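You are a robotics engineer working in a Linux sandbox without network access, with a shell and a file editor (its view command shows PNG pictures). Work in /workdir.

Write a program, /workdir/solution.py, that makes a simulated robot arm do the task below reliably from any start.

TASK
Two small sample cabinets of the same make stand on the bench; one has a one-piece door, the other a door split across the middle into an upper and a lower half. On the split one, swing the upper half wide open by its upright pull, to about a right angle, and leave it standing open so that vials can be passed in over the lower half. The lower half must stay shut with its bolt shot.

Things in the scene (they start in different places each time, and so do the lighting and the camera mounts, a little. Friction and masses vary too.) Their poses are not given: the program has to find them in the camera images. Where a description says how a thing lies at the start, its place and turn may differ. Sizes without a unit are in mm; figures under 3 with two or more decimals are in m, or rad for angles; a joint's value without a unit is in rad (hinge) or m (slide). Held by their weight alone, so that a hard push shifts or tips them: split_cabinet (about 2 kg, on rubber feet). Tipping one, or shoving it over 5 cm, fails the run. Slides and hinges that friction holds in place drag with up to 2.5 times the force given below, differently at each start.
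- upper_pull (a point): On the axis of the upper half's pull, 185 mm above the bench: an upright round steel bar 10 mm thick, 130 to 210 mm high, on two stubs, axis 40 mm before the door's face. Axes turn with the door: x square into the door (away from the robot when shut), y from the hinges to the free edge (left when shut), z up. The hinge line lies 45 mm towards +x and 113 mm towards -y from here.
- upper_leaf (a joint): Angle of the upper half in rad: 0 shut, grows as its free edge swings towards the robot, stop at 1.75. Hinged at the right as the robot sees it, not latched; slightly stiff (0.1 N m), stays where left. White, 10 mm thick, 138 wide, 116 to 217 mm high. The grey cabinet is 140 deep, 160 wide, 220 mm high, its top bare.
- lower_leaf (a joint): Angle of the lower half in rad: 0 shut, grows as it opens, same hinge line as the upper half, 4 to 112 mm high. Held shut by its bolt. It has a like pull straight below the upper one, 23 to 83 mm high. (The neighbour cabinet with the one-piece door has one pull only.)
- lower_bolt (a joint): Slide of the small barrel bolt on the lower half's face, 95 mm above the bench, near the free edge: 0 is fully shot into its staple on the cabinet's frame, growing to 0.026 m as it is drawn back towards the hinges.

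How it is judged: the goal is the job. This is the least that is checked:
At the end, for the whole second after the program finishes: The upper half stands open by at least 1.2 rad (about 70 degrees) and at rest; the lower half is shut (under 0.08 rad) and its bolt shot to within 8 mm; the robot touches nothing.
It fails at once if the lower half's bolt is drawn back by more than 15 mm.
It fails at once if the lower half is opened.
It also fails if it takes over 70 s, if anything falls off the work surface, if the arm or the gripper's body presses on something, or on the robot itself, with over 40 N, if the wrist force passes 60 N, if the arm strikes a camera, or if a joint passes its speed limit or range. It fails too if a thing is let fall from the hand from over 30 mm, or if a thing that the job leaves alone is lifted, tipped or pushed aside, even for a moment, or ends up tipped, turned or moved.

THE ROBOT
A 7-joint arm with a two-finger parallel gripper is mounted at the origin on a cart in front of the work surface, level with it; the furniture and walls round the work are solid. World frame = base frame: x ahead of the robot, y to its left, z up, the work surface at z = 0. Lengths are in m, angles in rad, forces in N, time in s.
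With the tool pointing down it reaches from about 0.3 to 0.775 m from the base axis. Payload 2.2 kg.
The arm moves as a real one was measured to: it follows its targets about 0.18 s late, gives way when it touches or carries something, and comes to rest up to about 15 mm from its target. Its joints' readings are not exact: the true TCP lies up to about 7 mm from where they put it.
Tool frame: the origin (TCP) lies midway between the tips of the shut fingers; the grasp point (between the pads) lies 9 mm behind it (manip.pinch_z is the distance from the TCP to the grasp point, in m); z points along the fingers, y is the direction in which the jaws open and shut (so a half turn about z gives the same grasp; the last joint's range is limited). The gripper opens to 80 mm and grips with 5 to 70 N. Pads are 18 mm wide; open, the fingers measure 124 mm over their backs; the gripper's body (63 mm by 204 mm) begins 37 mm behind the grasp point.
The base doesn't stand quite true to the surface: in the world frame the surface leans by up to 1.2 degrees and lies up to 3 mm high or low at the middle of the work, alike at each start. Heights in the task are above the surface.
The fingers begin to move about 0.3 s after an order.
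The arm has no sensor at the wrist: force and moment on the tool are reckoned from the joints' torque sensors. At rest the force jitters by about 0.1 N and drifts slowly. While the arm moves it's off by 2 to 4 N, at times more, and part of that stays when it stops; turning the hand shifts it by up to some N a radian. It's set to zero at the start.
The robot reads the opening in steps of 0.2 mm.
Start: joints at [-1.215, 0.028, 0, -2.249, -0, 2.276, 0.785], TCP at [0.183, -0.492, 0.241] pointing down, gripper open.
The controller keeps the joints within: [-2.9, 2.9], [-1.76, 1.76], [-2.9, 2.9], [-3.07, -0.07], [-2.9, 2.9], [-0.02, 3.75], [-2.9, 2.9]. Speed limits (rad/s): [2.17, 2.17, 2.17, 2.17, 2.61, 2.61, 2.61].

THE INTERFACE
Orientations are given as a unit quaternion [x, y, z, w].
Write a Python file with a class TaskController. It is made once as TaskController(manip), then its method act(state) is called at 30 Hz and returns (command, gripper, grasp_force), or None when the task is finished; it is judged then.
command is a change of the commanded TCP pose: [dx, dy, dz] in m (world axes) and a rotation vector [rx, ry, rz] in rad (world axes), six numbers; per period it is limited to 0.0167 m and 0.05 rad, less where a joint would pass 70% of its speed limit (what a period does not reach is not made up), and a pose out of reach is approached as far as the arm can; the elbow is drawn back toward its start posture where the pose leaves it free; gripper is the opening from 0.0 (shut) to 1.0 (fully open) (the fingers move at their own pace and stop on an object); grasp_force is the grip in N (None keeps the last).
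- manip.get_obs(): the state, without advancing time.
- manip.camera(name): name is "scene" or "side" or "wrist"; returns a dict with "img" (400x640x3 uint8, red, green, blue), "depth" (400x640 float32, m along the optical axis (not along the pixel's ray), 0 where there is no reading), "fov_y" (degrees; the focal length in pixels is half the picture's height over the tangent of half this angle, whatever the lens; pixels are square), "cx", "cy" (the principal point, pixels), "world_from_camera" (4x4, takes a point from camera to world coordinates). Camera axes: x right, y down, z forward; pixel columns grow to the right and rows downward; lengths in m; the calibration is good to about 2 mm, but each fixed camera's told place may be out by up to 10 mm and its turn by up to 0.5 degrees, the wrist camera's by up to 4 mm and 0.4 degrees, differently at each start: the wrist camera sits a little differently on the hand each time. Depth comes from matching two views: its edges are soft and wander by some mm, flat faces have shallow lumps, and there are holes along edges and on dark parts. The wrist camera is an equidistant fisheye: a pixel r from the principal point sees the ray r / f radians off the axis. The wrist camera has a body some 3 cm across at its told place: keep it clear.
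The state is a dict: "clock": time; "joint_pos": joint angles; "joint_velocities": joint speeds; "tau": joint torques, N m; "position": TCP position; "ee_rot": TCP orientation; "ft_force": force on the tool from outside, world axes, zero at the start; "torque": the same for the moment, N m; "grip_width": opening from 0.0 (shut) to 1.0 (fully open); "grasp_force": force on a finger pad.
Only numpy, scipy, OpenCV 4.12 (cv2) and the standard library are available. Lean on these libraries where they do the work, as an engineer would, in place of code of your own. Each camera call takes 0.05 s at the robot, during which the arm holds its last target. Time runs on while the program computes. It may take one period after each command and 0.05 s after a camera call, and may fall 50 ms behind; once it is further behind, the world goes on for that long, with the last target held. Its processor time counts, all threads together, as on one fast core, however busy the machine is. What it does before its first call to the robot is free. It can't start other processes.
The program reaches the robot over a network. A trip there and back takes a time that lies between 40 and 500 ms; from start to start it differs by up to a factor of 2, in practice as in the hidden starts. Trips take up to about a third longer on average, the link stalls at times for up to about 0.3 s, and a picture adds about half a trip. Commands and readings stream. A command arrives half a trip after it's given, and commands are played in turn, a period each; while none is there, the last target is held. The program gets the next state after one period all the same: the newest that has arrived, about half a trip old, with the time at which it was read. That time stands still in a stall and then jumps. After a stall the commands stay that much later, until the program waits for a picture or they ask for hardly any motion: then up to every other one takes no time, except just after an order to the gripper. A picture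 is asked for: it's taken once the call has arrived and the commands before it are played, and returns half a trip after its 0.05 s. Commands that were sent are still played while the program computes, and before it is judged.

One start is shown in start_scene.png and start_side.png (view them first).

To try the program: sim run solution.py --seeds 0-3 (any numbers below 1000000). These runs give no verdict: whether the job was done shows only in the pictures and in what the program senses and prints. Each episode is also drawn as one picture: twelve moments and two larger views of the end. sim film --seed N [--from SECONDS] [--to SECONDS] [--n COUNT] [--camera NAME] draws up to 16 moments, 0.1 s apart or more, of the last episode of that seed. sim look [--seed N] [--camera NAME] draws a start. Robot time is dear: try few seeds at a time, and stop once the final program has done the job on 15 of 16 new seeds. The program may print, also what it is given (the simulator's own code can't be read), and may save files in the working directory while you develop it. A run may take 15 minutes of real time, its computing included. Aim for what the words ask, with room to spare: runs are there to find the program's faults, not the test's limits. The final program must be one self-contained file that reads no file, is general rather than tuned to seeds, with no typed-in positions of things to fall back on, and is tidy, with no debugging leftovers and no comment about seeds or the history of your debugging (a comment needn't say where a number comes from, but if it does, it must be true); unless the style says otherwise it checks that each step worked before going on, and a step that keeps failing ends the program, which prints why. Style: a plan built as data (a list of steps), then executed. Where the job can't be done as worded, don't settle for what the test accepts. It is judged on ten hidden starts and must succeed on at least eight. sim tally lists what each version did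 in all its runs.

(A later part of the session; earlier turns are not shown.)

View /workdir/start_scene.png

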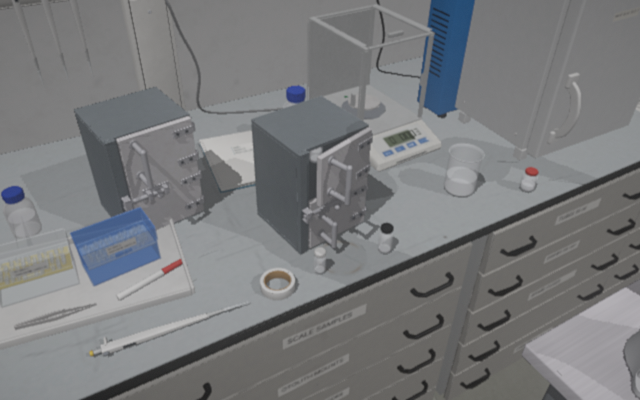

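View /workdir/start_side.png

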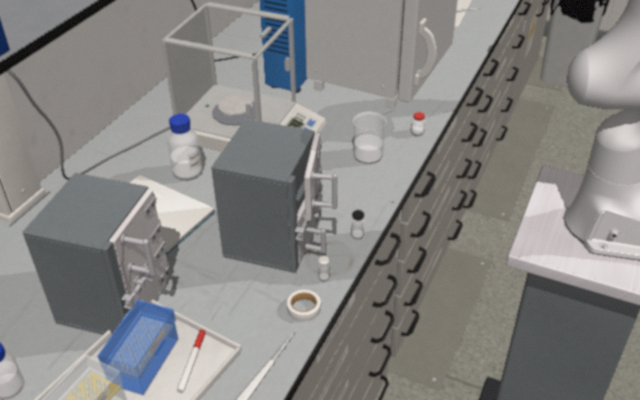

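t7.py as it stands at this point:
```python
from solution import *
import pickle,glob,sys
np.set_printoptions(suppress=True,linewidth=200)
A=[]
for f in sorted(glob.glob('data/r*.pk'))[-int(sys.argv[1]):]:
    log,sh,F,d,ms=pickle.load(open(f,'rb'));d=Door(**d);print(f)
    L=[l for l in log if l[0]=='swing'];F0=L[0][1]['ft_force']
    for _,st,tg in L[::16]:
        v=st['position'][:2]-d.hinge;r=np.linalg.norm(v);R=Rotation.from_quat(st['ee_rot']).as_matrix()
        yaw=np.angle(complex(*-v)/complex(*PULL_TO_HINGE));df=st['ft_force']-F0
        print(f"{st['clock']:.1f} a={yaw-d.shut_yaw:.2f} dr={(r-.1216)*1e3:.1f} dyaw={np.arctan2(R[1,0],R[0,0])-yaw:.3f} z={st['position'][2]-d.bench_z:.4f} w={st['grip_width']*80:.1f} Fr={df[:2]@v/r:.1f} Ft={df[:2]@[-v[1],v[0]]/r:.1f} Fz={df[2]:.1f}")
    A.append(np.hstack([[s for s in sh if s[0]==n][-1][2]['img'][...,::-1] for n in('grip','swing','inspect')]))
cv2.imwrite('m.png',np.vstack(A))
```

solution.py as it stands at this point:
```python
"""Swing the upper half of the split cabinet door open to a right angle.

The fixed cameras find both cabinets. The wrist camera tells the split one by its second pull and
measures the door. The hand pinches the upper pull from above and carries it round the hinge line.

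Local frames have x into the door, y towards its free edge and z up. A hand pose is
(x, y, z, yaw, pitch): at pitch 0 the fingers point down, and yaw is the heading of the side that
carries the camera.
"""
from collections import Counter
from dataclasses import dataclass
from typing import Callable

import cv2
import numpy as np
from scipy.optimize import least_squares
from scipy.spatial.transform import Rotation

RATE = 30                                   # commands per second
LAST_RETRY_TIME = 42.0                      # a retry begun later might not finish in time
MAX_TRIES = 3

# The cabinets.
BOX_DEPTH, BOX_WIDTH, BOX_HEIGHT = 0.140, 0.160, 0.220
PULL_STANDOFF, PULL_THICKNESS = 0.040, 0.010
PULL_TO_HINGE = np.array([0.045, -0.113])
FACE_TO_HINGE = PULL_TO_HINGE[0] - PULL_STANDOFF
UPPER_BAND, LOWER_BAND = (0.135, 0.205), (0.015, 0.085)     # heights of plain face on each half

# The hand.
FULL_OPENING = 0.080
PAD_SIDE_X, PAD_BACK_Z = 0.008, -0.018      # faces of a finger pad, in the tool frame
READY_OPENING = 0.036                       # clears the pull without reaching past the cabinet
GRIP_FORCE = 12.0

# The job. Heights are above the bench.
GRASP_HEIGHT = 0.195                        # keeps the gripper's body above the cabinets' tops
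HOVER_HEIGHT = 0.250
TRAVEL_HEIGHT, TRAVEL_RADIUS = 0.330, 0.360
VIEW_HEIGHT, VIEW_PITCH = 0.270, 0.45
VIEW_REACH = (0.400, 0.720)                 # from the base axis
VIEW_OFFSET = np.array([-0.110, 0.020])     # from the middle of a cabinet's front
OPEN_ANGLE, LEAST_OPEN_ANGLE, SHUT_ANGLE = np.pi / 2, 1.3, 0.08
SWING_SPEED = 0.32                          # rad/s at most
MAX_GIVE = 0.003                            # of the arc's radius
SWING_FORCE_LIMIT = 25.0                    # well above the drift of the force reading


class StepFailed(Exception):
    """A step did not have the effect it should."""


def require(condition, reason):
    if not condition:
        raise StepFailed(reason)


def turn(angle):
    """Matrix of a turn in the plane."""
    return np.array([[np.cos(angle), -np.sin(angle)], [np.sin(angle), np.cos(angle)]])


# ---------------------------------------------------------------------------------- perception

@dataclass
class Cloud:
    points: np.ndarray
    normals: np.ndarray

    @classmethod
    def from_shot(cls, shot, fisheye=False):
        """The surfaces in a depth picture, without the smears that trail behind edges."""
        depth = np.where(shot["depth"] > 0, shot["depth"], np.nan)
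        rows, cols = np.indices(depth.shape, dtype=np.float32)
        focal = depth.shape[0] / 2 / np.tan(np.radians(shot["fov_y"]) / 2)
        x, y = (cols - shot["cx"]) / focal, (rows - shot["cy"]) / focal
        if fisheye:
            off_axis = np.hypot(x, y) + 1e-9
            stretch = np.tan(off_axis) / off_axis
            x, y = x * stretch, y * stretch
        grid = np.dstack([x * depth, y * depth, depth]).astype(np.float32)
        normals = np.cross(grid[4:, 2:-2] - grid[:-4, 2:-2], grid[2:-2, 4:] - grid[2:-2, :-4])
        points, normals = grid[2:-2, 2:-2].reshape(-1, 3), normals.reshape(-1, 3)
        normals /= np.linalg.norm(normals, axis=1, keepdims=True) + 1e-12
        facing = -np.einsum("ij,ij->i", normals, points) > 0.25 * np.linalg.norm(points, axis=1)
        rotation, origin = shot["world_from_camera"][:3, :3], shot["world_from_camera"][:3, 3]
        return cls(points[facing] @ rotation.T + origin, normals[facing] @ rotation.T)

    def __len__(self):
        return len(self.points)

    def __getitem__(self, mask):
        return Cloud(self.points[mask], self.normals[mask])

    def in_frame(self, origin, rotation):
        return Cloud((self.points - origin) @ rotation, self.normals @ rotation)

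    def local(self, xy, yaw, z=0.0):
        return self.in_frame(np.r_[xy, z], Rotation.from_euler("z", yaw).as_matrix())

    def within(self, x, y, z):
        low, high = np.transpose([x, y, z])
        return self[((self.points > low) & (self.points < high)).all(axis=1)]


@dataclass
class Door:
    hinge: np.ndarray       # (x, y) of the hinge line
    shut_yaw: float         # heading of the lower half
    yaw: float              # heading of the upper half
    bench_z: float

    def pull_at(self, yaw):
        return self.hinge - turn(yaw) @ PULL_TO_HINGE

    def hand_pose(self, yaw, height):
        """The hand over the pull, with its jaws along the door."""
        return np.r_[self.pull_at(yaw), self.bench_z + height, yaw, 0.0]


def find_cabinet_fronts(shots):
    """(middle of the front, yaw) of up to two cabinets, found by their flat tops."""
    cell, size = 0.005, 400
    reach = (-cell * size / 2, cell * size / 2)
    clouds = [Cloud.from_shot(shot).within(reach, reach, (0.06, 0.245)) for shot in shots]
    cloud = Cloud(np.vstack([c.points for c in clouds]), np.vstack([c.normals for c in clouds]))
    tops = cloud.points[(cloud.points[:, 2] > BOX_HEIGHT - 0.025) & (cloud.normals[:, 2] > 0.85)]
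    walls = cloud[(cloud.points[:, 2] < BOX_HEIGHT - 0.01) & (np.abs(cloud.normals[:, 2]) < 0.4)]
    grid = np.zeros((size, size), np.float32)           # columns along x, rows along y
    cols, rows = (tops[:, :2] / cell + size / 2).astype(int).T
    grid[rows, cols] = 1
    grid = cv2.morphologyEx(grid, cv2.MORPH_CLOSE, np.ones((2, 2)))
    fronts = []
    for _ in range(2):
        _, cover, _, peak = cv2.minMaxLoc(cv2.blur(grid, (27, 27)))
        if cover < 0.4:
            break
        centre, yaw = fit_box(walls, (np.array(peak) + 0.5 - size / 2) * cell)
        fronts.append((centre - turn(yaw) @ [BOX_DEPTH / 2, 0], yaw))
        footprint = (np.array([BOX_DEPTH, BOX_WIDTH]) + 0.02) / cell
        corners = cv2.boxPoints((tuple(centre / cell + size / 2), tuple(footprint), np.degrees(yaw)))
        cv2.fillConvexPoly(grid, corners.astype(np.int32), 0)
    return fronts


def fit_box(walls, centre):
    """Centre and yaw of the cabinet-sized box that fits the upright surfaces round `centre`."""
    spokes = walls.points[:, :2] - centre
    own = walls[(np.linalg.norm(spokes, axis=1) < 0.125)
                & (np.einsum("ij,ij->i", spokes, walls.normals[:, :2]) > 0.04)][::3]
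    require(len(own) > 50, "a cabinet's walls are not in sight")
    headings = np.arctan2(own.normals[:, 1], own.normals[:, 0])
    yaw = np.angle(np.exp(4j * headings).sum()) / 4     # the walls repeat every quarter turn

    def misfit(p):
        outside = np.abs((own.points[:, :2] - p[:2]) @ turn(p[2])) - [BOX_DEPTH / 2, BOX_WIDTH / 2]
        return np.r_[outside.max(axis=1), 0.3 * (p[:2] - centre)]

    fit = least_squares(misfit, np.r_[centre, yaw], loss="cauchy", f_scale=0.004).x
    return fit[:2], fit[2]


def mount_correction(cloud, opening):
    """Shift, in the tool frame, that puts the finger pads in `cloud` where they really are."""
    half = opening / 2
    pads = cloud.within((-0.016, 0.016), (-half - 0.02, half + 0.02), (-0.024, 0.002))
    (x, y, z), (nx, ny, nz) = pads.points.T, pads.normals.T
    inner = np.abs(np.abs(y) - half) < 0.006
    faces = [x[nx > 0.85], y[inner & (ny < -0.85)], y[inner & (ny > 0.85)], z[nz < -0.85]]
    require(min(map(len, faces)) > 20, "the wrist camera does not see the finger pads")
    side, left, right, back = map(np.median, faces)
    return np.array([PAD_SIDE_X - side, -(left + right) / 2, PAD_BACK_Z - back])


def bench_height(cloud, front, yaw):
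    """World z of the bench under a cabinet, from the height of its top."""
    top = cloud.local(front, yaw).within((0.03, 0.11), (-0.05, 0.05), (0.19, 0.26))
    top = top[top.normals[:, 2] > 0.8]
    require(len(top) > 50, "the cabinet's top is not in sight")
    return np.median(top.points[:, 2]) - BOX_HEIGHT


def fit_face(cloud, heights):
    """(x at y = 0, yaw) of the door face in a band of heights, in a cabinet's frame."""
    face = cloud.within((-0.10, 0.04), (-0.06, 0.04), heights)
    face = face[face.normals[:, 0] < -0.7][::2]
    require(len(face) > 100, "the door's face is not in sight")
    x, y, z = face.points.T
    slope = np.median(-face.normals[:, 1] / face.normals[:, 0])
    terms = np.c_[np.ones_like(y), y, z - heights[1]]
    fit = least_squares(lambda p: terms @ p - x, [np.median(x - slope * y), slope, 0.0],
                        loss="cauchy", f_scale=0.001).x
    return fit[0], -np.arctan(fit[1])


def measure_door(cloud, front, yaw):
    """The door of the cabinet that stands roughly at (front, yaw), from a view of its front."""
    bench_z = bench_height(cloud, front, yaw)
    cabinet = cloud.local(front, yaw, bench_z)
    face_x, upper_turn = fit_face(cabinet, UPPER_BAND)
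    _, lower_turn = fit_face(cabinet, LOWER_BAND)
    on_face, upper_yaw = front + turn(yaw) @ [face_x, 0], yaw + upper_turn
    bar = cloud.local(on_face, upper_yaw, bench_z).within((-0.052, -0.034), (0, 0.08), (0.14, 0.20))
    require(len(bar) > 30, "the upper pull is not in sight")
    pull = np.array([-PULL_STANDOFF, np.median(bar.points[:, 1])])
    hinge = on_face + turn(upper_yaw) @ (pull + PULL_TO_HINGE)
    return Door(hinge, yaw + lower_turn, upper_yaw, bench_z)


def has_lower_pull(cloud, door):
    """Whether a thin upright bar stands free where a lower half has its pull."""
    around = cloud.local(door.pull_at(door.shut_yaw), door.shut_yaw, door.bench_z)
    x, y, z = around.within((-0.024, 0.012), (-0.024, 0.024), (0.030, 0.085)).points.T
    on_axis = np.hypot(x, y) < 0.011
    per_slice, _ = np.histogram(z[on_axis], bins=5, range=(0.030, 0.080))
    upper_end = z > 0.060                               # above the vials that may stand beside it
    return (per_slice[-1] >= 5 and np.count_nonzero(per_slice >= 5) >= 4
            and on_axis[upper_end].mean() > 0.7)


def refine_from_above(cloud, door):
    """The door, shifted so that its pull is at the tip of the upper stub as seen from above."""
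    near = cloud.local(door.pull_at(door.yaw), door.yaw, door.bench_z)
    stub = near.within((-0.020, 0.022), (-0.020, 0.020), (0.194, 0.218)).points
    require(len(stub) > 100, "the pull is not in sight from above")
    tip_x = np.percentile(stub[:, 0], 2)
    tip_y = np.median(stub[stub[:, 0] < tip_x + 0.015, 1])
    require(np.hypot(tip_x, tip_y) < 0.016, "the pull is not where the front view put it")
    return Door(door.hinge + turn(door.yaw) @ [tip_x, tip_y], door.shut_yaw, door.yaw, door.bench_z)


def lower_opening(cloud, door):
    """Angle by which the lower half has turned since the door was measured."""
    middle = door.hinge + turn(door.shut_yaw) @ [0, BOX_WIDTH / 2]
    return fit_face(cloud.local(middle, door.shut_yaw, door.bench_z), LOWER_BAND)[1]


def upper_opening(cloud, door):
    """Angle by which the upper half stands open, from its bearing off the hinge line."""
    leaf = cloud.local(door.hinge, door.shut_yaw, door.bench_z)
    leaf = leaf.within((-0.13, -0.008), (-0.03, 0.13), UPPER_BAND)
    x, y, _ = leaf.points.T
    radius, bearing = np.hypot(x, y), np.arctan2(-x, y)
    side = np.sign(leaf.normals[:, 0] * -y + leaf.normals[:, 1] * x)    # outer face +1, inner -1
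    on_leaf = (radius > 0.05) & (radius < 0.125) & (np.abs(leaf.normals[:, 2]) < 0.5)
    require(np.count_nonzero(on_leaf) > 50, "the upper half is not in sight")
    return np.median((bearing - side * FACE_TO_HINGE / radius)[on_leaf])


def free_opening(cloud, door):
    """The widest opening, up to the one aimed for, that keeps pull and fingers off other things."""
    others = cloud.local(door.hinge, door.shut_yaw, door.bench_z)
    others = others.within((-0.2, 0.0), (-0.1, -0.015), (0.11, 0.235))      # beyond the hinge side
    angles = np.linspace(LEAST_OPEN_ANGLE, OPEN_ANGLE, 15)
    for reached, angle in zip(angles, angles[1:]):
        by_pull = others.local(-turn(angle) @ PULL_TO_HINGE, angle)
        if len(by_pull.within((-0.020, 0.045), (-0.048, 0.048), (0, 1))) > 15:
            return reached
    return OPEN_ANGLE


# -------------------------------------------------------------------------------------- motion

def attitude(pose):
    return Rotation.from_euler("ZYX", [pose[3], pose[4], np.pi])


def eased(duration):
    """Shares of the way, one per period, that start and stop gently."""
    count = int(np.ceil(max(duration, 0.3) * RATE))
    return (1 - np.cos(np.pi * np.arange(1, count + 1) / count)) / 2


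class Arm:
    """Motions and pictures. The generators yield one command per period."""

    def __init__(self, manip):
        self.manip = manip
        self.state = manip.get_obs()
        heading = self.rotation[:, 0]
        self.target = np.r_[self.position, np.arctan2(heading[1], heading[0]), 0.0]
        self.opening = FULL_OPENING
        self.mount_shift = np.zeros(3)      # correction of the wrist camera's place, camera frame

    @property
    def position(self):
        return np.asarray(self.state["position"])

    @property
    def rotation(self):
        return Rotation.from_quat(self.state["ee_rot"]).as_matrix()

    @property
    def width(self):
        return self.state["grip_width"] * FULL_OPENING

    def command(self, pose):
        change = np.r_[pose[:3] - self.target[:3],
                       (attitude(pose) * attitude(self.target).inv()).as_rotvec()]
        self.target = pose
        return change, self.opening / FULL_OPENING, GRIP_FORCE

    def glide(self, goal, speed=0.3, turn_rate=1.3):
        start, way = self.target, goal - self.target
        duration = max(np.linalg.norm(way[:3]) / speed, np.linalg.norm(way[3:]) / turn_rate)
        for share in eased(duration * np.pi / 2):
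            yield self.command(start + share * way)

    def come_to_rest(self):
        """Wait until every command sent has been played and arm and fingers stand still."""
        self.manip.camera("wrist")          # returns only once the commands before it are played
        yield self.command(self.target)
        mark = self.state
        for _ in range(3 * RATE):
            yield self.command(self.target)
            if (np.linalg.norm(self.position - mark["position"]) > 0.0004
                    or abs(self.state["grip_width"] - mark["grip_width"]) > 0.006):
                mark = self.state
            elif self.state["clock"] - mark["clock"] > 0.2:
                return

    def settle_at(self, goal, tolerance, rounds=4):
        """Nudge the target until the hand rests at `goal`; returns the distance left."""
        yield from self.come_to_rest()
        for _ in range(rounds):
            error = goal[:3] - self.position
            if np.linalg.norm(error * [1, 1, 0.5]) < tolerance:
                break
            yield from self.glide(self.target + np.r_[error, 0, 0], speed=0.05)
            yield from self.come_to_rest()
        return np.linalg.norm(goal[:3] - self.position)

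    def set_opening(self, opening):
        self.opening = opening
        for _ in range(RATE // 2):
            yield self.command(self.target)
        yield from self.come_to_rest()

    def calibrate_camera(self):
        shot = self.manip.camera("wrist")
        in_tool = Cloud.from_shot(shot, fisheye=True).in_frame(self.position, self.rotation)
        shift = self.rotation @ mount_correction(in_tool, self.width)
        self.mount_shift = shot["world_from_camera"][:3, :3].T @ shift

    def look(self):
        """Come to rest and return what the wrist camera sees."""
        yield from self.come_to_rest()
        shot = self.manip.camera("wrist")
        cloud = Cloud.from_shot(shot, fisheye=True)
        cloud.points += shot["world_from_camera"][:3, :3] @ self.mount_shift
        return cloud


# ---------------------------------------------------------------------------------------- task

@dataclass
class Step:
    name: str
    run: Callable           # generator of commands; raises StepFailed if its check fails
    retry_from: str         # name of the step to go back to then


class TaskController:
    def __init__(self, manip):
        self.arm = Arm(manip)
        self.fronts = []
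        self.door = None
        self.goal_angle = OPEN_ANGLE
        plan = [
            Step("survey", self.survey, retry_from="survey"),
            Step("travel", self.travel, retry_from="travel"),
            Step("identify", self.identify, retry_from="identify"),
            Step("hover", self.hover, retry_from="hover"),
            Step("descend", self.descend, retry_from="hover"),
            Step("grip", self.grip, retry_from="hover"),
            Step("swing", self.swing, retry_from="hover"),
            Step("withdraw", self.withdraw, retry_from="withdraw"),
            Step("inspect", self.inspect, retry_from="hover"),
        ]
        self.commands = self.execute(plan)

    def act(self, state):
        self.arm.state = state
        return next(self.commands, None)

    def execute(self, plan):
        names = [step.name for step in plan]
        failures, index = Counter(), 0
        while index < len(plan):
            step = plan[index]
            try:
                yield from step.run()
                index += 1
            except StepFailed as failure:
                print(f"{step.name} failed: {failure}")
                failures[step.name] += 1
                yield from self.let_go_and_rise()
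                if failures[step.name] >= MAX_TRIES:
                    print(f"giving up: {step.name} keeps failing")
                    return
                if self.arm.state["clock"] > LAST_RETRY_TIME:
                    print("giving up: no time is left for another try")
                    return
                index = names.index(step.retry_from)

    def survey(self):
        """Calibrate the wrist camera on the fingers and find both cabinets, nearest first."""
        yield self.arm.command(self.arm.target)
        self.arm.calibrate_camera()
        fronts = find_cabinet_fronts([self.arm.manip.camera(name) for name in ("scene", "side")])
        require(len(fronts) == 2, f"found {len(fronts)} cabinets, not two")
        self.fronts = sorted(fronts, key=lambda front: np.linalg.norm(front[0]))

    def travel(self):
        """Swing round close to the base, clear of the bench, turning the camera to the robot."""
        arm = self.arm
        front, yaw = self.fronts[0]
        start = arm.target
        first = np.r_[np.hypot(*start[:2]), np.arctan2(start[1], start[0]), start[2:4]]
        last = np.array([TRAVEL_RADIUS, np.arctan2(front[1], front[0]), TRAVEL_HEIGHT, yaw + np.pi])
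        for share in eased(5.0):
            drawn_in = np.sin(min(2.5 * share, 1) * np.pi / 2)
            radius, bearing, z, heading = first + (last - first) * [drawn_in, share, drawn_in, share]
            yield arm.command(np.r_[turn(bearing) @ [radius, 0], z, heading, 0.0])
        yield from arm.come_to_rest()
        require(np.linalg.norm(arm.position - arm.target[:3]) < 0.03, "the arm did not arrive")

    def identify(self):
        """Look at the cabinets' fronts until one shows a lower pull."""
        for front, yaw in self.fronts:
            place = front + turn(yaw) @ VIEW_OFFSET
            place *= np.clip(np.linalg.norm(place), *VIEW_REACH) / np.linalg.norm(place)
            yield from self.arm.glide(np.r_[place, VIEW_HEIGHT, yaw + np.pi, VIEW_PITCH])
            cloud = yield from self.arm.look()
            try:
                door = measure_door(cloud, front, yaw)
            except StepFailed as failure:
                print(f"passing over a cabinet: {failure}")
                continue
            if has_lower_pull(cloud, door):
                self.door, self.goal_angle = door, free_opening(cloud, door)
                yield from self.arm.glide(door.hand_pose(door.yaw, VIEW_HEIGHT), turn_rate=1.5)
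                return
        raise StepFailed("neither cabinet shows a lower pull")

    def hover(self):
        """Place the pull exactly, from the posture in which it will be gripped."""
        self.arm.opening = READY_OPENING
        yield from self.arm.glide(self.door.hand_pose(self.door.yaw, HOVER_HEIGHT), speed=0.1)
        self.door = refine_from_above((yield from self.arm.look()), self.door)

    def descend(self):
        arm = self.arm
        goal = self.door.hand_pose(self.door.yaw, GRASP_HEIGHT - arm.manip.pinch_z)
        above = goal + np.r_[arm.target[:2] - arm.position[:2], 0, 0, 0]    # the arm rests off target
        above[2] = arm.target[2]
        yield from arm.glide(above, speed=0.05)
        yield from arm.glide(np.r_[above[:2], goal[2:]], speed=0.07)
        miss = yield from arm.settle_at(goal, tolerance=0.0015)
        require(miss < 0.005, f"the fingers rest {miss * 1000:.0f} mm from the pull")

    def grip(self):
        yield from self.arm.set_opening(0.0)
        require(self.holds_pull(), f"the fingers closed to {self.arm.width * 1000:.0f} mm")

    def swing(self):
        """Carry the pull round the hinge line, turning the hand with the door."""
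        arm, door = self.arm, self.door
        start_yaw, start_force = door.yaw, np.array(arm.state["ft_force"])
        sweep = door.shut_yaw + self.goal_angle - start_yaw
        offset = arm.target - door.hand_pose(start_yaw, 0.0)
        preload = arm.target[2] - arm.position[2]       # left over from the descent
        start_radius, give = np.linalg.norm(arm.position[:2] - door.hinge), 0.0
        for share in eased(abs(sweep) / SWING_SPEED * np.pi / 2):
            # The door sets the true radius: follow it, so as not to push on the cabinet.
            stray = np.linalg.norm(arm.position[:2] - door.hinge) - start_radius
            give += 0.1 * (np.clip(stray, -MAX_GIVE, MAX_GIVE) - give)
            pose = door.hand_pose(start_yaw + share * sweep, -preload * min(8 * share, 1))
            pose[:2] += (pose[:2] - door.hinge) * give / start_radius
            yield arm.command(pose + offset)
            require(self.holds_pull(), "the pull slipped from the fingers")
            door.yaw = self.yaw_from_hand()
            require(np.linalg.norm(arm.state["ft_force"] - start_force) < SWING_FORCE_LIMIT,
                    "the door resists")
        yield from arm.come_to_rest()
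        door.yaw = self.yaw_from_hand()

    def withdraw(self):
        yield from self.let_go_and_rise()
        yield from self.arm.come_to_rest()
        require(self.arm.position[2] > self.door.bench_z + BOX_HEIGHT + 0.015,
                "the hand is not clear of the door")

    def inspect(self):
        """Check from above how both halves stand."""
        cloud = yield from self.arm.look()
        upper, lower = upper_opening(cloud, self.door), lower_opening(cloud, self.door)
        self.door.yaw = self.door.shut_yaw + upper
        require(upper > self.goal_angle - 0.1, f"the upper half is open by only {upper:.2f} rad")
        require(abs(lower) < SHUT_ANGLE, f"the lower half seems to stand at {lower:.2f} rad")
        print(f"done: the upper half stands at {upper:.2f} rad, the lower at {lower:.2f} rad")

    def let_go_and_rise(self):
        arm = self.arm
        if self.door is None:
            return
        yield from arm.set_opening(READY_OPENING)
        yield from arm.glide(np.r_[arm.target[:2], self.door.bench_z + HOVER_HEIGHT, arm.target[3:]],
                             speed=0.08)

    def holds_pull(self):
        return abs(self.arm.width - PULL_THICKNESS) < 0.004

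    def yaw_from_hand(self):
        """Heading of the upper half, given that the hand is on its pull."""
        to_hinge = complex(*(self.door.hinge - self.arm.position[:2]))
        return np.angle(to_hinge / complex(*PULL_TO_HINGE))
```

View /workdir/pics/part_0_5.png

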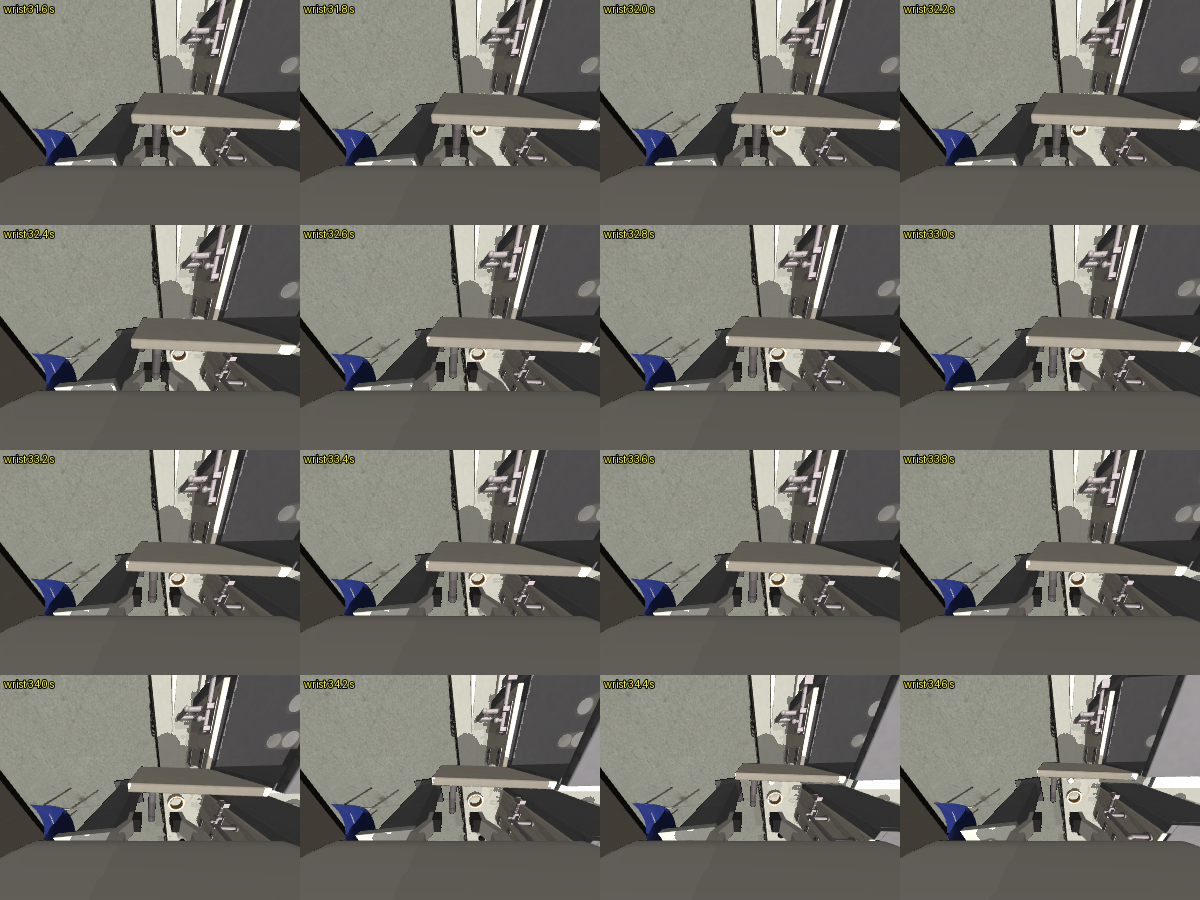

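```bash
cd /workdir; python - <<'E'
s=open('solution.py').read()
a=s.index('def upper_opening');b=s.index('def free_opening')
s=s[:a]+'''def upper_opening(cloud, door):
    """Angle by which the upper half stands open: the bearing of its top edge off the hinge line."""
    edge = cloud.local(door.hinge, door.shut_yaw, door.bench_z)
    edge = edge.within((-0.14, -0.008), (-0.03, 0.14), (0.210, 0.225))
    x, y, _ = edge.points.T
    on_leaf = (np.hypot(x, y) > 0.05) & (np.hypot(x, y) < 0.135) & (edge.normals[:, 2] > 0.8)
    require(np.count_nonzero(on_leaf) > 50, "the upper half does not stand out from the cabinet")
    return np.median(np.arctan2(-x, y)[on_leaf])


'''+s[b:]
s=s.replace('FACE_TO_HINGE = PULL_TO_HINGE[0] - PULL_STANDOFF\n','').replace(', turn_rate=1.5)',')').replace('speed=0.3, turn_rate=1.3):','speed=0.3):').replace('np.linalg.norm(way[3:]) / turn_rate','np.linalg.norm(way[3:]) / TURN_SPEED')
s=s.replace('GRIP_FORCE = 12.0\n','GRIP_FORCE = 12.0\nTURN_SPEED = 1.2                            # rad/s at most\n')
open('solution.py','w').write(s)
E
cat > t9.py <<'E'
from solution import *
import pickle,glob
for f in sorted(glob.glob('data/r*.pk')):
    log,sh,F,d,ms=pickle.load(open(f,'rb'));d=Door(**d)
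    def cl(s):
        c=Cloud.from_shot(s[2],True);c.points+=s[2]['world_from_camera'][:3,:3]@ms;return c
    c=cl(sh[-1]);o=[round(upper_opening(c,d),3),round(lower_opening(c,d),3)]
    for s,(fr,yaw) in zip([s for s in sh if s[0]=='identify'][1::2],F):
        c=cl(s);e=measure_door(c,fr,yaw)
        x,y,z=c.local(e.pull_at(e.shut_yaw),e.shut_yaw,e.bench_z).within((-.024,.012),(-.024,.024),(.03,.085)).points.T;on=np.hypot(x,y)<.011
        o+=[np.histogram(z[on],5,(.03,.08))[0],(~on&(z>.06)).sum(),(np.median(np.c_[x,y][on],0)*1e3).round(1) if on.any() else None]
    print(*o)
E
python t9.py
```

```text
1.541 -0.006 [21 22 23 22 66] 4 [-1.2 -1.9]
1.551 -0.014 [10 18 23 18 45] 3 [-1.8  1. ]
1.531 -0.011 [0 0 0 0 0] 0 None [19 18 27 30 49] 1 [-0.5  0.8]
1.553 -0.017 [10 18 23 18 45] 3 [-1.8  1. ]
1.549 0.001 [14 15 15 24 55] 2 [-0.8  0.7]
1.532 0.005 [0 0 0 0 0] 0 None [14 23 16 21 69] 4 [-1.1  0. ]
1.517 0.002 [0 0 0 0 0] 0 None [18 18 22 28 46] 2 [-1.   1.5]
1.537 -0.011 [0 0 0 0 0] 0 None [16 20 14 17 46] 4 [-0.5  0.9]
```

```bash
cd /workdir; sim run solution.py --seeds 100-107
```

```text
seed 100: ran (35.63 s, 1.28 s of it while the program computed)
  peaks (forces smoothed over 0.04 s; joint_speed as a share of its limit): {'wrist_N': 6.38, 'joint_speed': 0.56}
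  printed:
    done: the upper half stands at 1.56 rad, the lower at -0.01 rad
seed 101: ran (41.0 s, 0.62 s of it while the program computed)
  peaks (forces smoothed over 0.04 s; joint_speed as a share of its limit): {'wrist_N': 4.46, 'joint_speed': 0.65}
  printed:
    done: the upper half stands at 1.54 rad, the lower at -0.01 rad
seed 102: ran (36.81 s, 1.86 s of it while the program computed)
  peaks (forces smoothed over 0.04 s; joint_speed as a share of its limit): {'wrist_N': 3.84, 'joint_speed': 0.5}
  printed:
    done: the upper half stands at 1.54 rad, the lower at -0.01 rad
seed 103: ran (37.53 s, 1.86 s of it while the program computed)
  peaks (forces smoothed over 0.04 s; joint_speed as a share of its limit): {'wrist_N': 4.29, 'joint_speed': 0.55}
  printed:
    done: the upper half stands at 1.53 rad, the lower at -0.01 rad
seed 104: ran (35.88 s, 0.13 s of it while the program computed)
  peaks (forces smoothed over 0.04 s; joint_speed as a share of its limit): {'wrist_N': 4.93, 'joint_speed': 0.61}
  printed:
    done: the upper half stands at 1.54 rad, the lower at 0.01 rad
seed 105: ran (34.3 s, 0.33 s of it while the program computed)
  peaks (forces smoothed over 0.04 s; joint_speed as a share of its limit): {'wrist_N': 6.86, 'joint_speed': 0.64}
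  printed:
    done: the upper half stands at 1.54 rad, the lower at 0.00 rad
seed 106: ran (41.09 s, 0.39 s of it while the program computed)
  peaks (forces smoothed over 0.04 s; joint_speed as a share of its limit): {'wrist_N': 3.61, 'joint_speed': 0.45}
  printed:
    done: the upper half stands at 1.54 rad, the lower at -0.01 rad
seed 107: ran (37.72 s, 1.07 s of it while the program computed)
  peaks (forces smoothed over 0.04 s; joint_speed as a share of its limit): {'wrist_N': 5.46, 'joint_speed': 0.47}
  printed:
    done: the upper half stands at 1.56 rad, the lower at -0.03 rad
seed 100 drawn, picture: /workdir/pics/film_27_100.png
seed 101 drawn, picture: /workdir/pics/film_27_101.png
seed 102 drawn, picture: /workdir/pics/film_27_102.png
seed 103 drawn, picture: /workdir/pics/film_27_103.png
seed 104 drawn, picture: /workdir/pics/film_27_104.png
seed 105 drawn, picture: /workdir/pics/film_27_105.png
seed 106 drawn, picture: /workdir/pics/film_27_106.png
seed 107 drawn, picture: /workdir/pics/film_27_107.png
8 run
```

```bash
cd /workdir; sim run solution.py --seeds 108-115; cat > mont.py <<'E'
import cv2,glob,numpy as np
for name,S in(('m.png',range(100,108)),('m2.png',range(108,116))):
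    T=[]
    for s in S:
        I=cv2.imread(sorted(glob.glob(f'pics/film_*_{s}.png'))[-1])
        a=np.vstack([I[:225,:300],I[450:675,900:]]);T.append(np.hstack([a,I[675:,100:500],I[675:,700:1000]]))
    cv2.imwrite(name,np.vstack([np.hstack(T[i:i+2]) for i in range(0,8,2)]))
E
python mont.py
```

View /workdir/m.png

View /workdir/m2.png

```text
seed 108: ran (36.84 s, 0.86 s of it while the program computed)
  peaks (forces smoothed over 0.04 s; joint_speed as a share of its limit): {'wrist_N': 6.55, 'joint_speed': 0.57}
  printed:
    done: the upper half stands at 1.57 rad, the lower at -0.01 rad
seed 109: ran (39.23 s, 0.51 s of it while the program computed)
  peaks (forces smoothed over 0.04 s; joint_speed as a share of its limit): {'wrist_N': 3.96, 'joint_speed': 0.48}
  printed:
    done: the upper half stands at 1.54 rad, the lower at -0.01 rad
seed 110: ran (37.0 s, 0.92 s of it while the program computed)
  peaks (forces smoothed over 0.04 s; joint_speed as a share of its limit): {'wrist_N': 4.25, 'joint_speed': 0.44}
  printed:
    done: the upper half stands at 1.53 rad, the lower at -0.00 rad
seed 111: ran (35.22 s, 0.62 s of it while the program computed)
  peaks (forces smoothed over 0.04 s; joint_speed as a share of its limit): {'wrist_N': 8.54, 'joint_speed': 0.6}
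  printed:
    done: the upper half stands at 1.54 rad, the lower at 0.01 rad
seed 112: ran (35.03 s, 0.41 s of it while the program computed)
  peaks (forces smoothed over 0.04 s; joint_speed as a share of its limit): {'wrist_N': 3.47, 'joint_speed': 0.49}
  printed:
    done: the upper half stands at 1.54 rad, the lower at -0.01 rad
seed 113: ran (36.22 s, 0.45 s of it while the program computed)
  peaks (forces smoothed over 0.04 s; joint_speed as a share of its limit): {'wrist_N': 6.91, 'joint_speed': 0.51}
  printed:
    done: the upper half stands at 1.54 rad, the lower at -0.01 rad
seed 114: ran (41.33 s, 0.27 s of it while the program computed)
  peaks (forces smoothed over 0.04 s; joint_speed as a share of its limit): {'wrist_N': 4.06, 'joint_speed': 0.51}
  printed:
    done: the upper half stands at 1.54 rad, the lower at 0.00 rad
seed 115: ran (37.51 s, 0.58 s of it while the program computed)
  peaks (forces smoothed over 0.04 s; joint_speed as a share of its limit): {'wrist_N': 3.84, 'joint_speed': 0.49}
  printed:
    done: the upper half stands at 1.53 rad, the lower at -0.01 rad
seed 108 drawn, picture: /workdir/pics/film_35_108.png
seed 109 drawn, picture: /workdir/pics/film_35_109.png
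seed 110 drawn, picture: /workdir/pics/film_35_110.png
seed 111 drawn, picture: /workdir/pics/film_35_111.png
seed 112 drawn, picture: /workdir/pics/film_35_112.png
seed 113 drawn, picture: /workdir/pics/film_35_113.png
seed 114 drawn, picture: /workdir/pics/film_35_114.png
seed 115 drawn, picture: /workdir/pics/film_35_115.png
8 run
```

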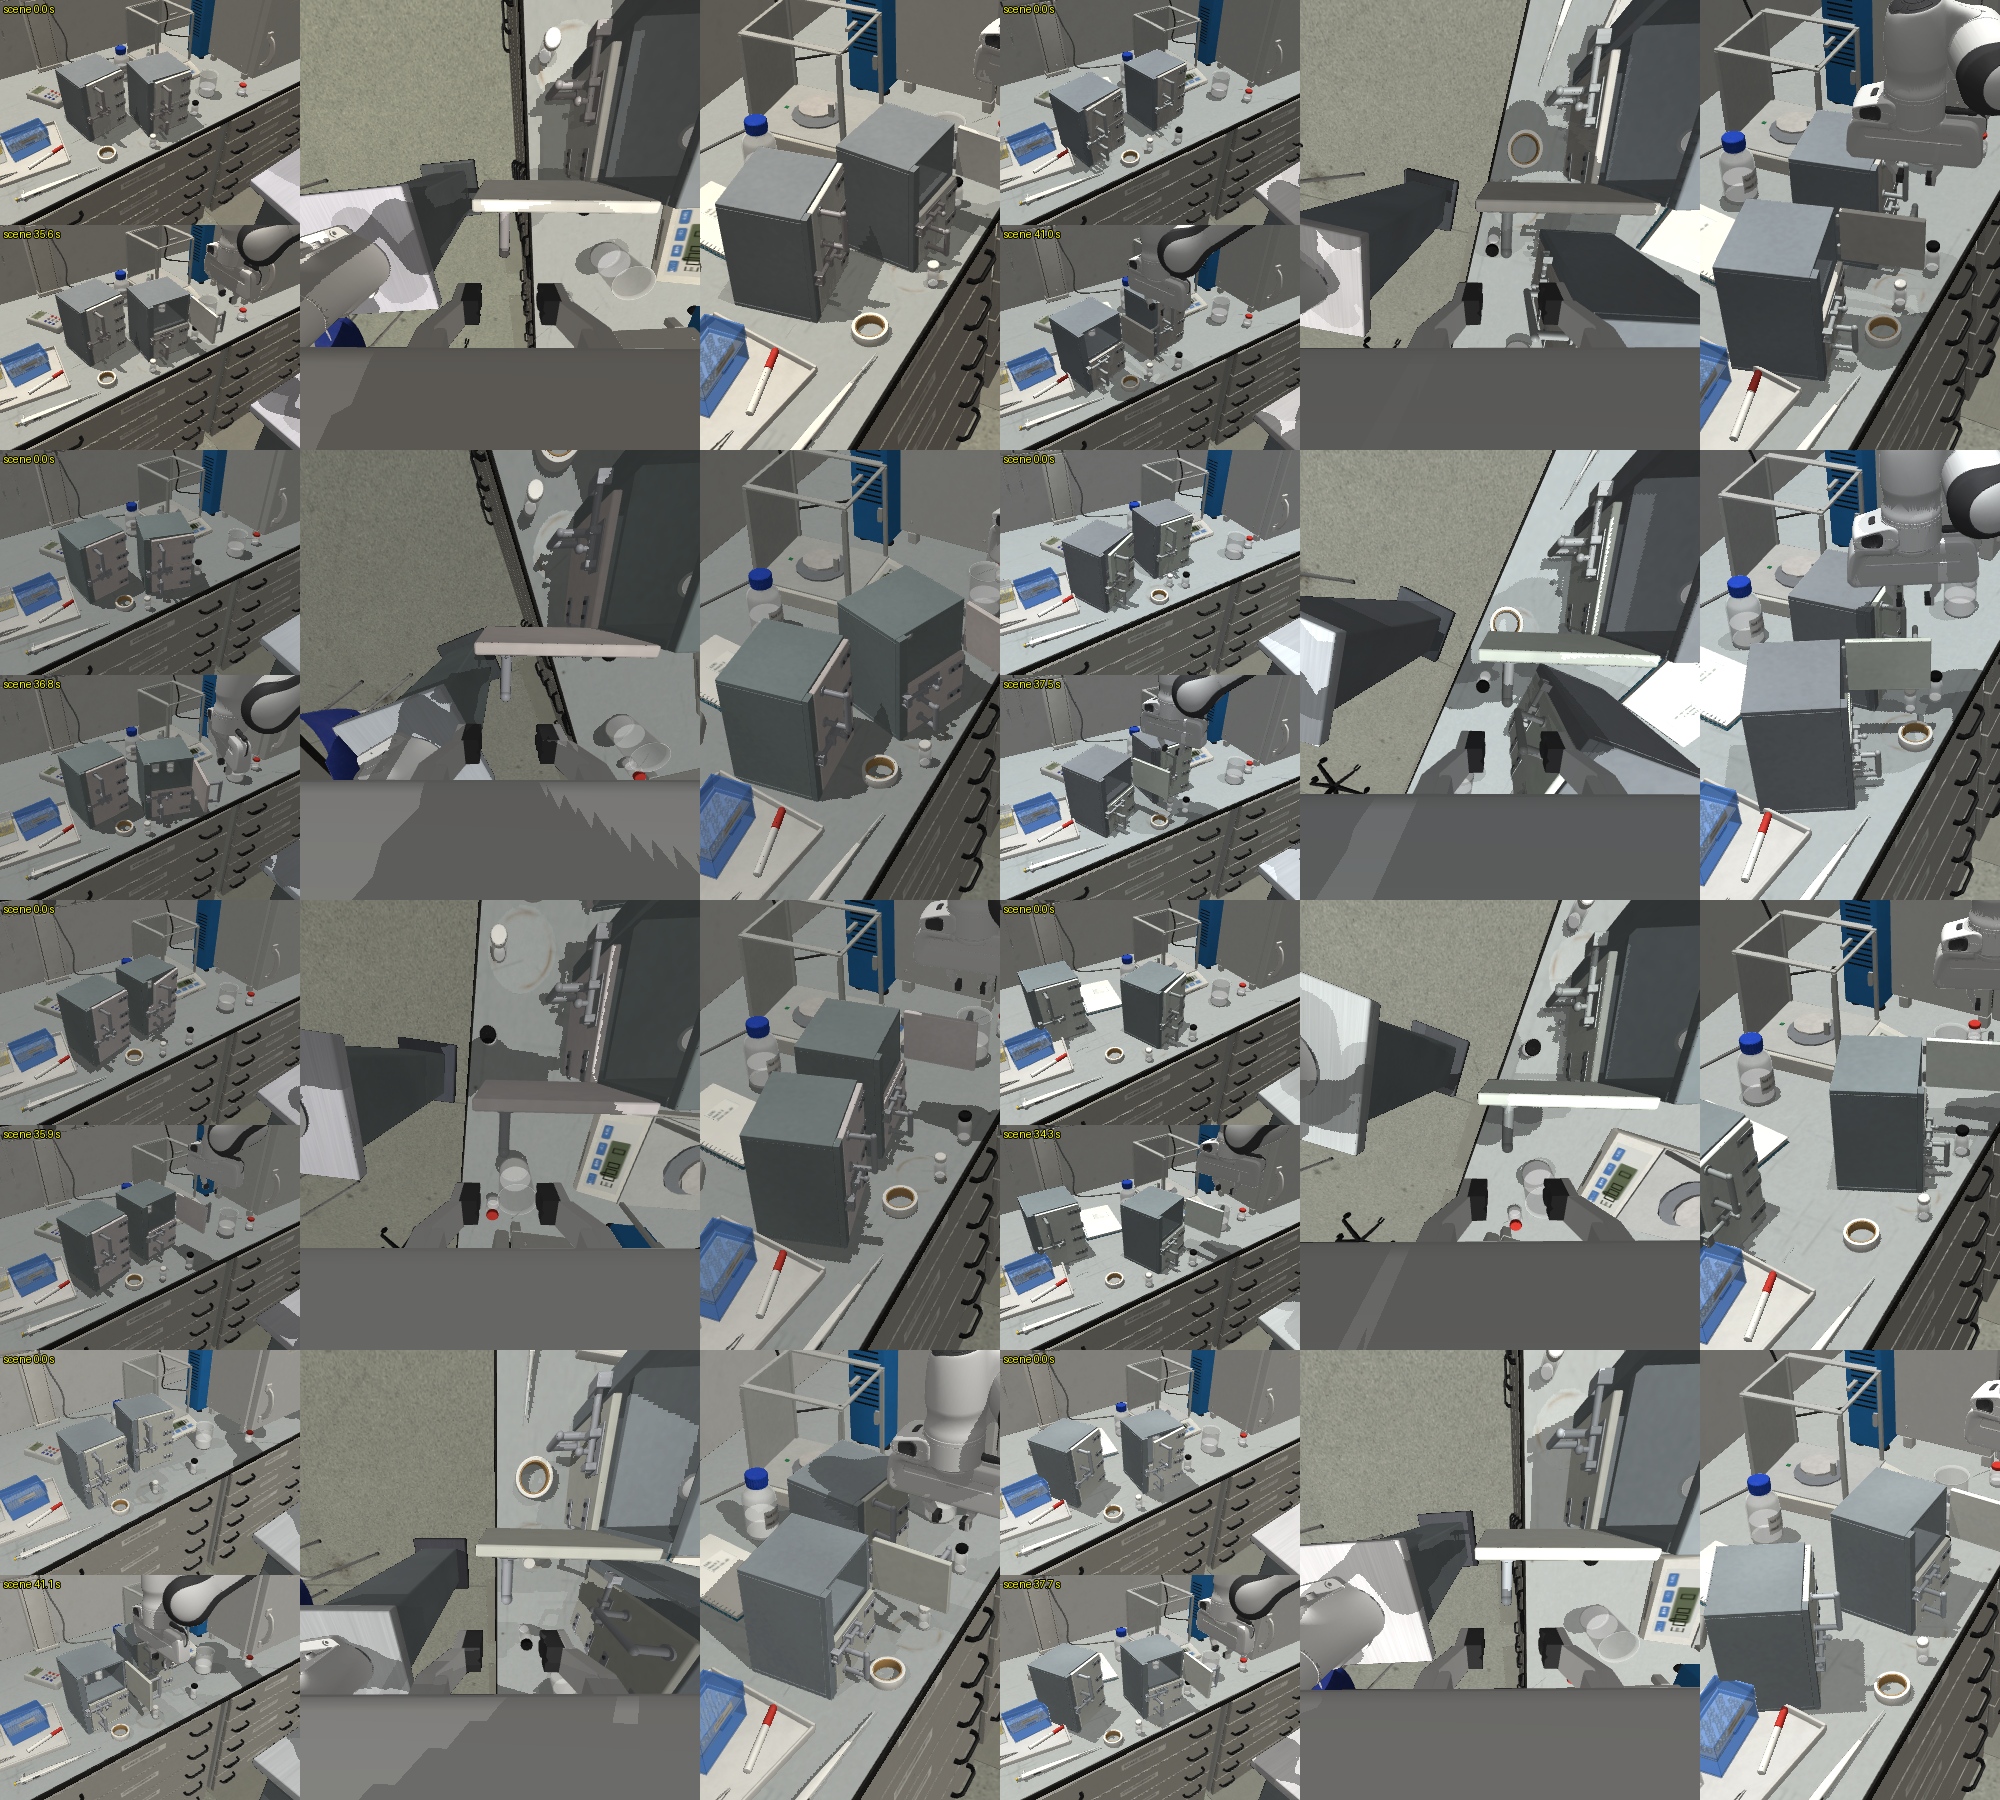

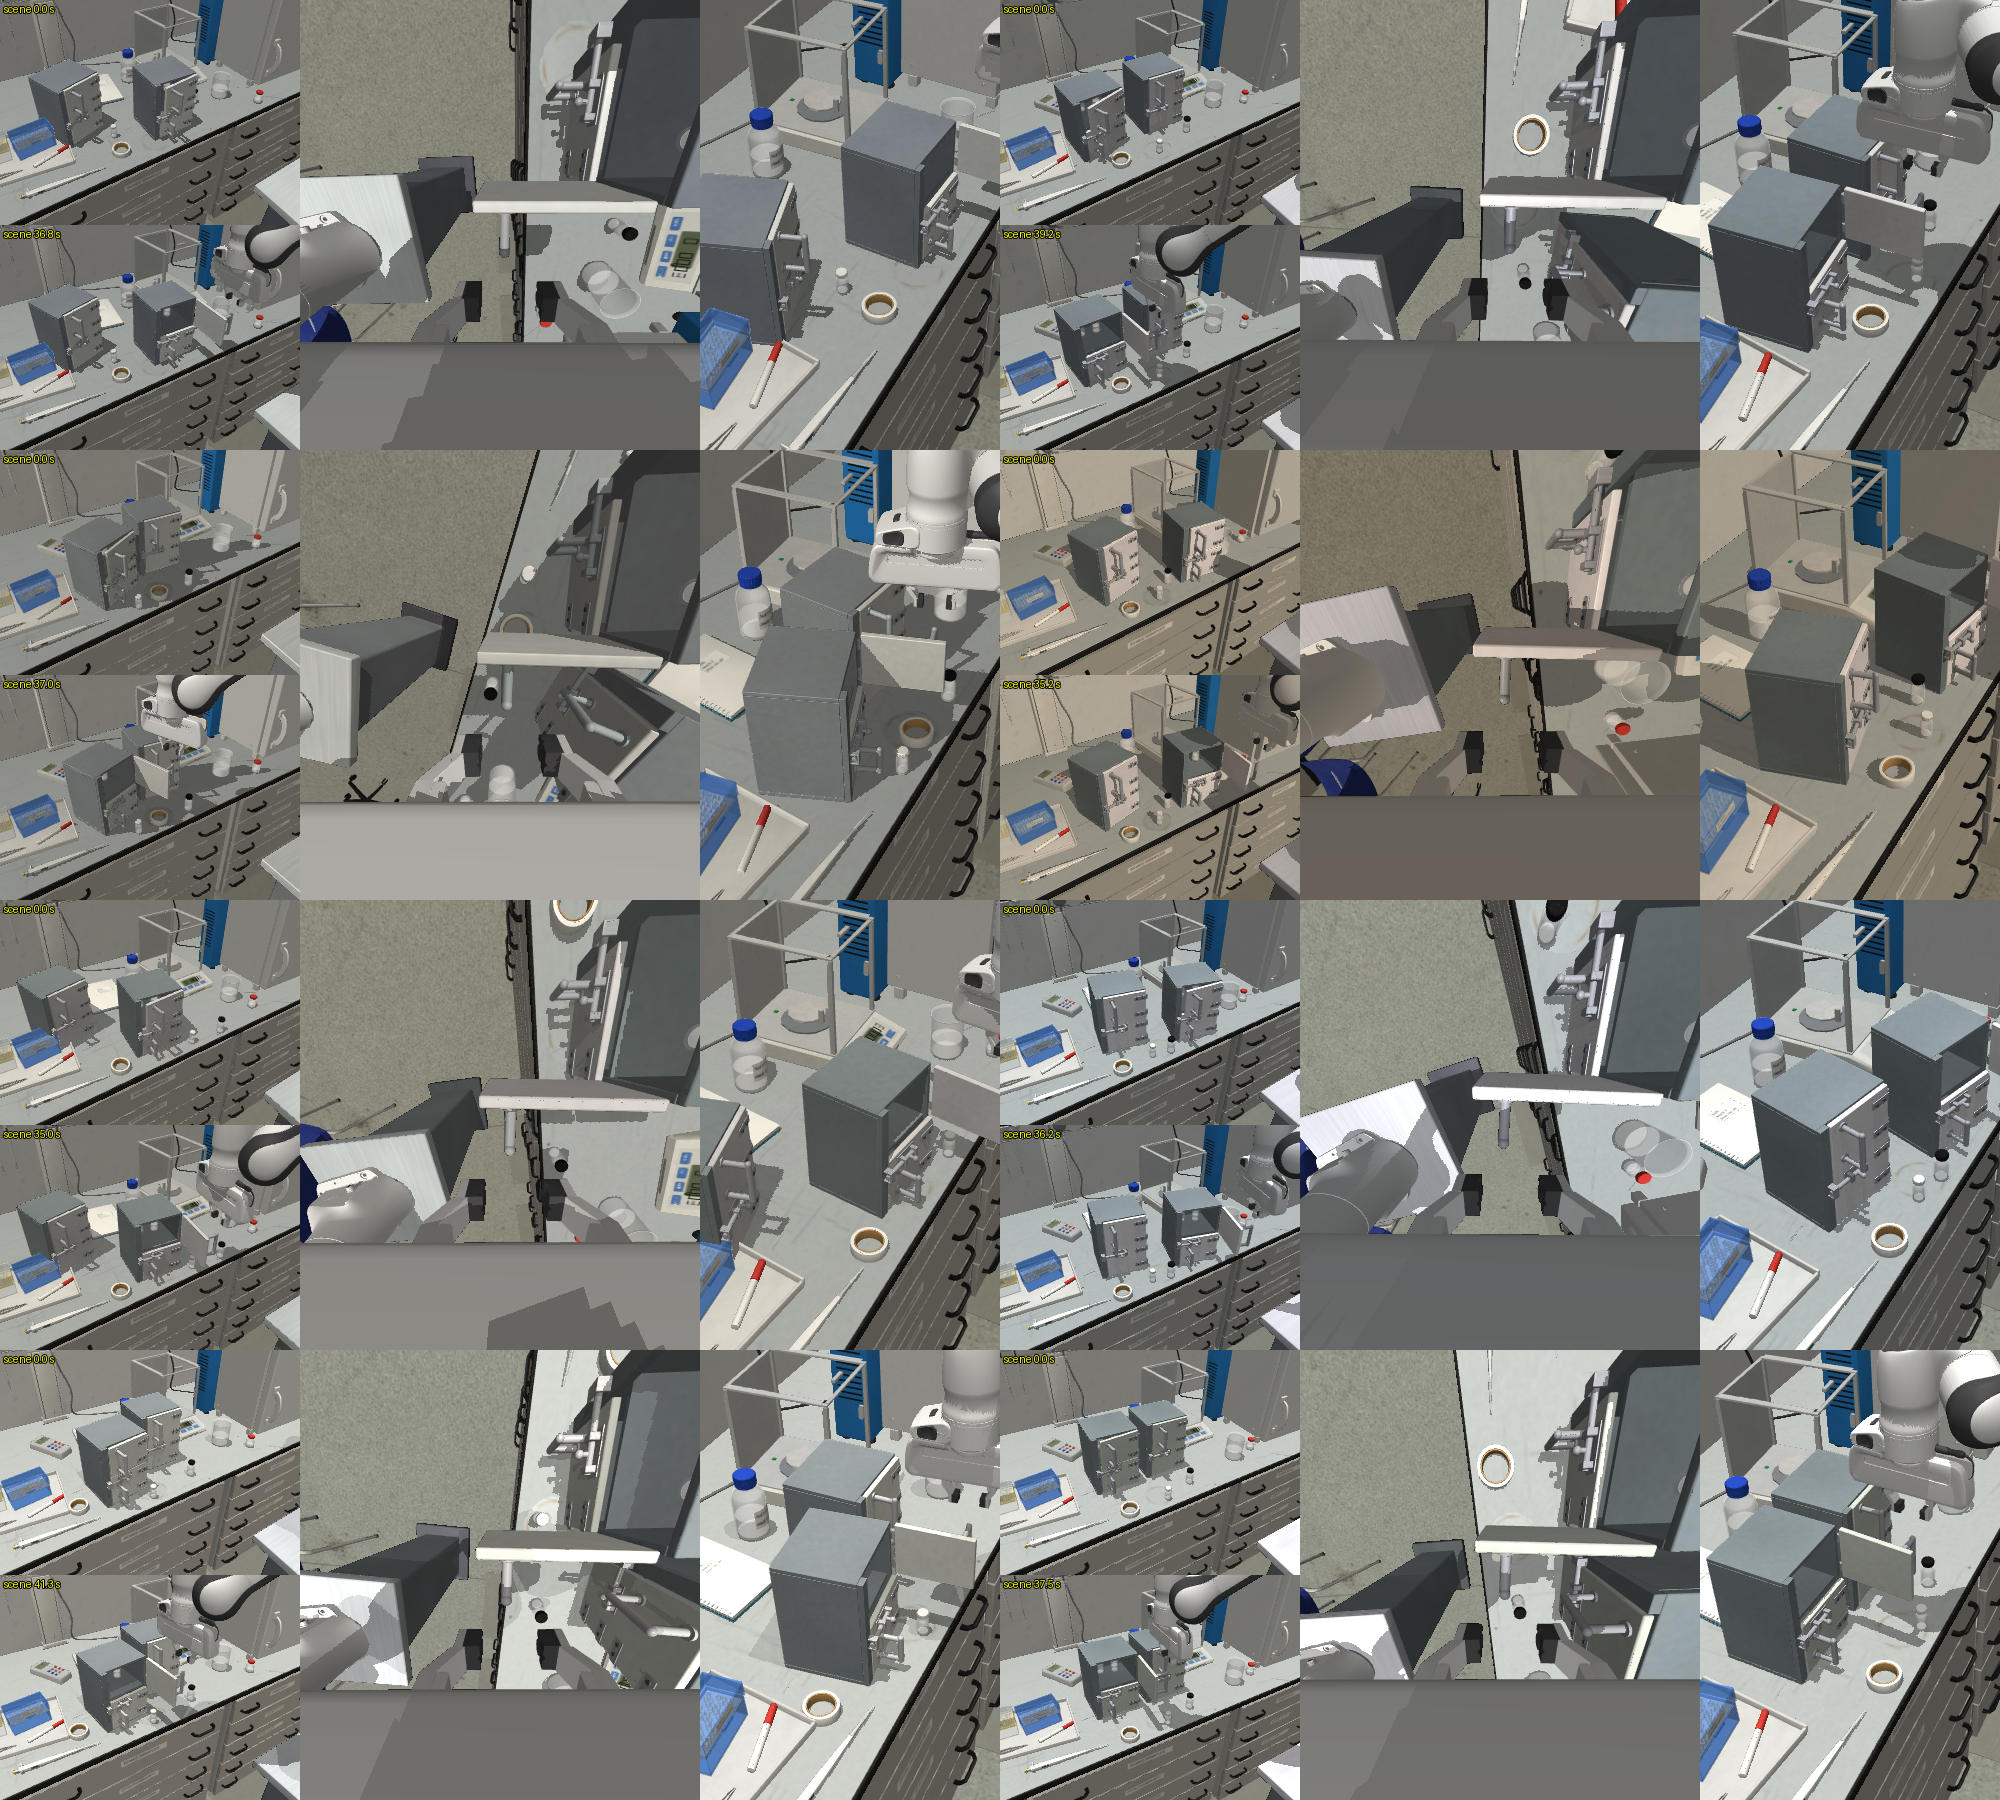

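```bash
cd /workdir; sim tally | tail -15; grep -n -i -E "seed|debug|pickle|open\(" solution.py; sed -n 1,48p solution.py; rm -rf t?.py ex.py dev.py hook.py cap.* per.py v.py kin.py mont.py m.png m2.png data __pycache__; ls
```

```text
version 1, cap.py: 8 runs, on seeds 0-7; peak wrist force 0 N, highest fall 0 mm, largest shift of a thing to be left alone 0 mm
version 2, ex.py: 3 runs, on seeds 0,3,6; peak wrist force 1 N, highest fall 0 mm, largest shift of a thing to be left alone 0 mm
version 3, dev.py: 3 runs, on seeds 0-2; peak wrist force 8 N, highest fall 0 mm, largest shift of a thing to be left alone 0 mm
version 4, dev.py: 5 runs, on seeds 2-3,5-7; peak wrist force 8 N, highest fall 0 mm, largest shift of a thing to be left alone 0 mm
version 5, solution.py as it stands: 16 runs, on seeds 100-115; peak wrist force 8 N, highest fall 0 mm, largest shift of a thing to be left alone 0 mm
"""Swing the upper half of the split cabinet door open to a right angle.

The fixed cameras find both cabinets. The wrist camera tells the split one by its second pull and
measures the door. The hand pinches the upper pull from above and carries it round the hinge line.

Local frames have x into the door, y towards its free edge and z up. A hand pose is
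(x, y, z, yaw, pitch): at pitch 0 the fingers point down, and yaw is the heading of the side that
carries the camera.
"""
from collections import Counter
from dataclasses import dataclass
from typing import Callable

import cv2
import numpy as np
from scipy.optimize import least_squares
from scipy.spatial.transform import Rotation

RATE = 30                                   # commands per second
LAST_RETRY_TIME = 42.0                      # a retry begun later might not finish in time
MAX_TRIES = 3

# The cabinets.
BOX_DEPTH, BOX_WIDTH, BOX_HEIGHT = 0.140, 0.160, 0.220
PULL_STANDOFF, PULL_THICKNESS = 0.040, 0.010
PULL_TO_HINGE = np.array([0.045, -0.113])
UPPER_BAND, LOWER_BAND = (0.135, 0.205), (0.015, 0.085)     # heights of plain face on each half

# The hand.
FULL_OPENING = 0.080
PAD_SIDE_X, PAD_BACK_Z = 0.008, -0.018      # faces of a finger pad, in the tool frame
READY_OPENING = 0.036                       # clears the pull without reaching past the cabinet
GRIP_FORCE = 12.0
TURN_SPEED = 1.2                            # rad/s at most

# The job. Heights are above the bench.
GRASP_HEIGHT = 0.195                        # keeps the gripper's body above the cabinets' tops
HOVER_HEIGHT = 0.250
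TRAVEL_HEIGHT, TRAVEL_RADIUS = 0.330, 0.360
VIEW_HEIGHT, VIEW_PITCH = 0.270, 0.45
VIEW_REACH = (0.400, 0.720)                 # from the base axis
VIEW_OFFSET = np.array([-0.110, 0.020])     # from the middle of a cabinet's front
OPEN_ANGLE, LEAST_OPEN_ANGLE, SHUT_ANGLE = np.pi / 2, 1.3, 0.08
SWING_SPEED = 0.32                          # rad/s at most
MAX_GIVE = 0.003                            # of the arc's radius
SWING_FORCE_LIMIT = 25.0                    # well above the drift of the force reading


pics
solution.py
start_scene.png
start_side.png
```

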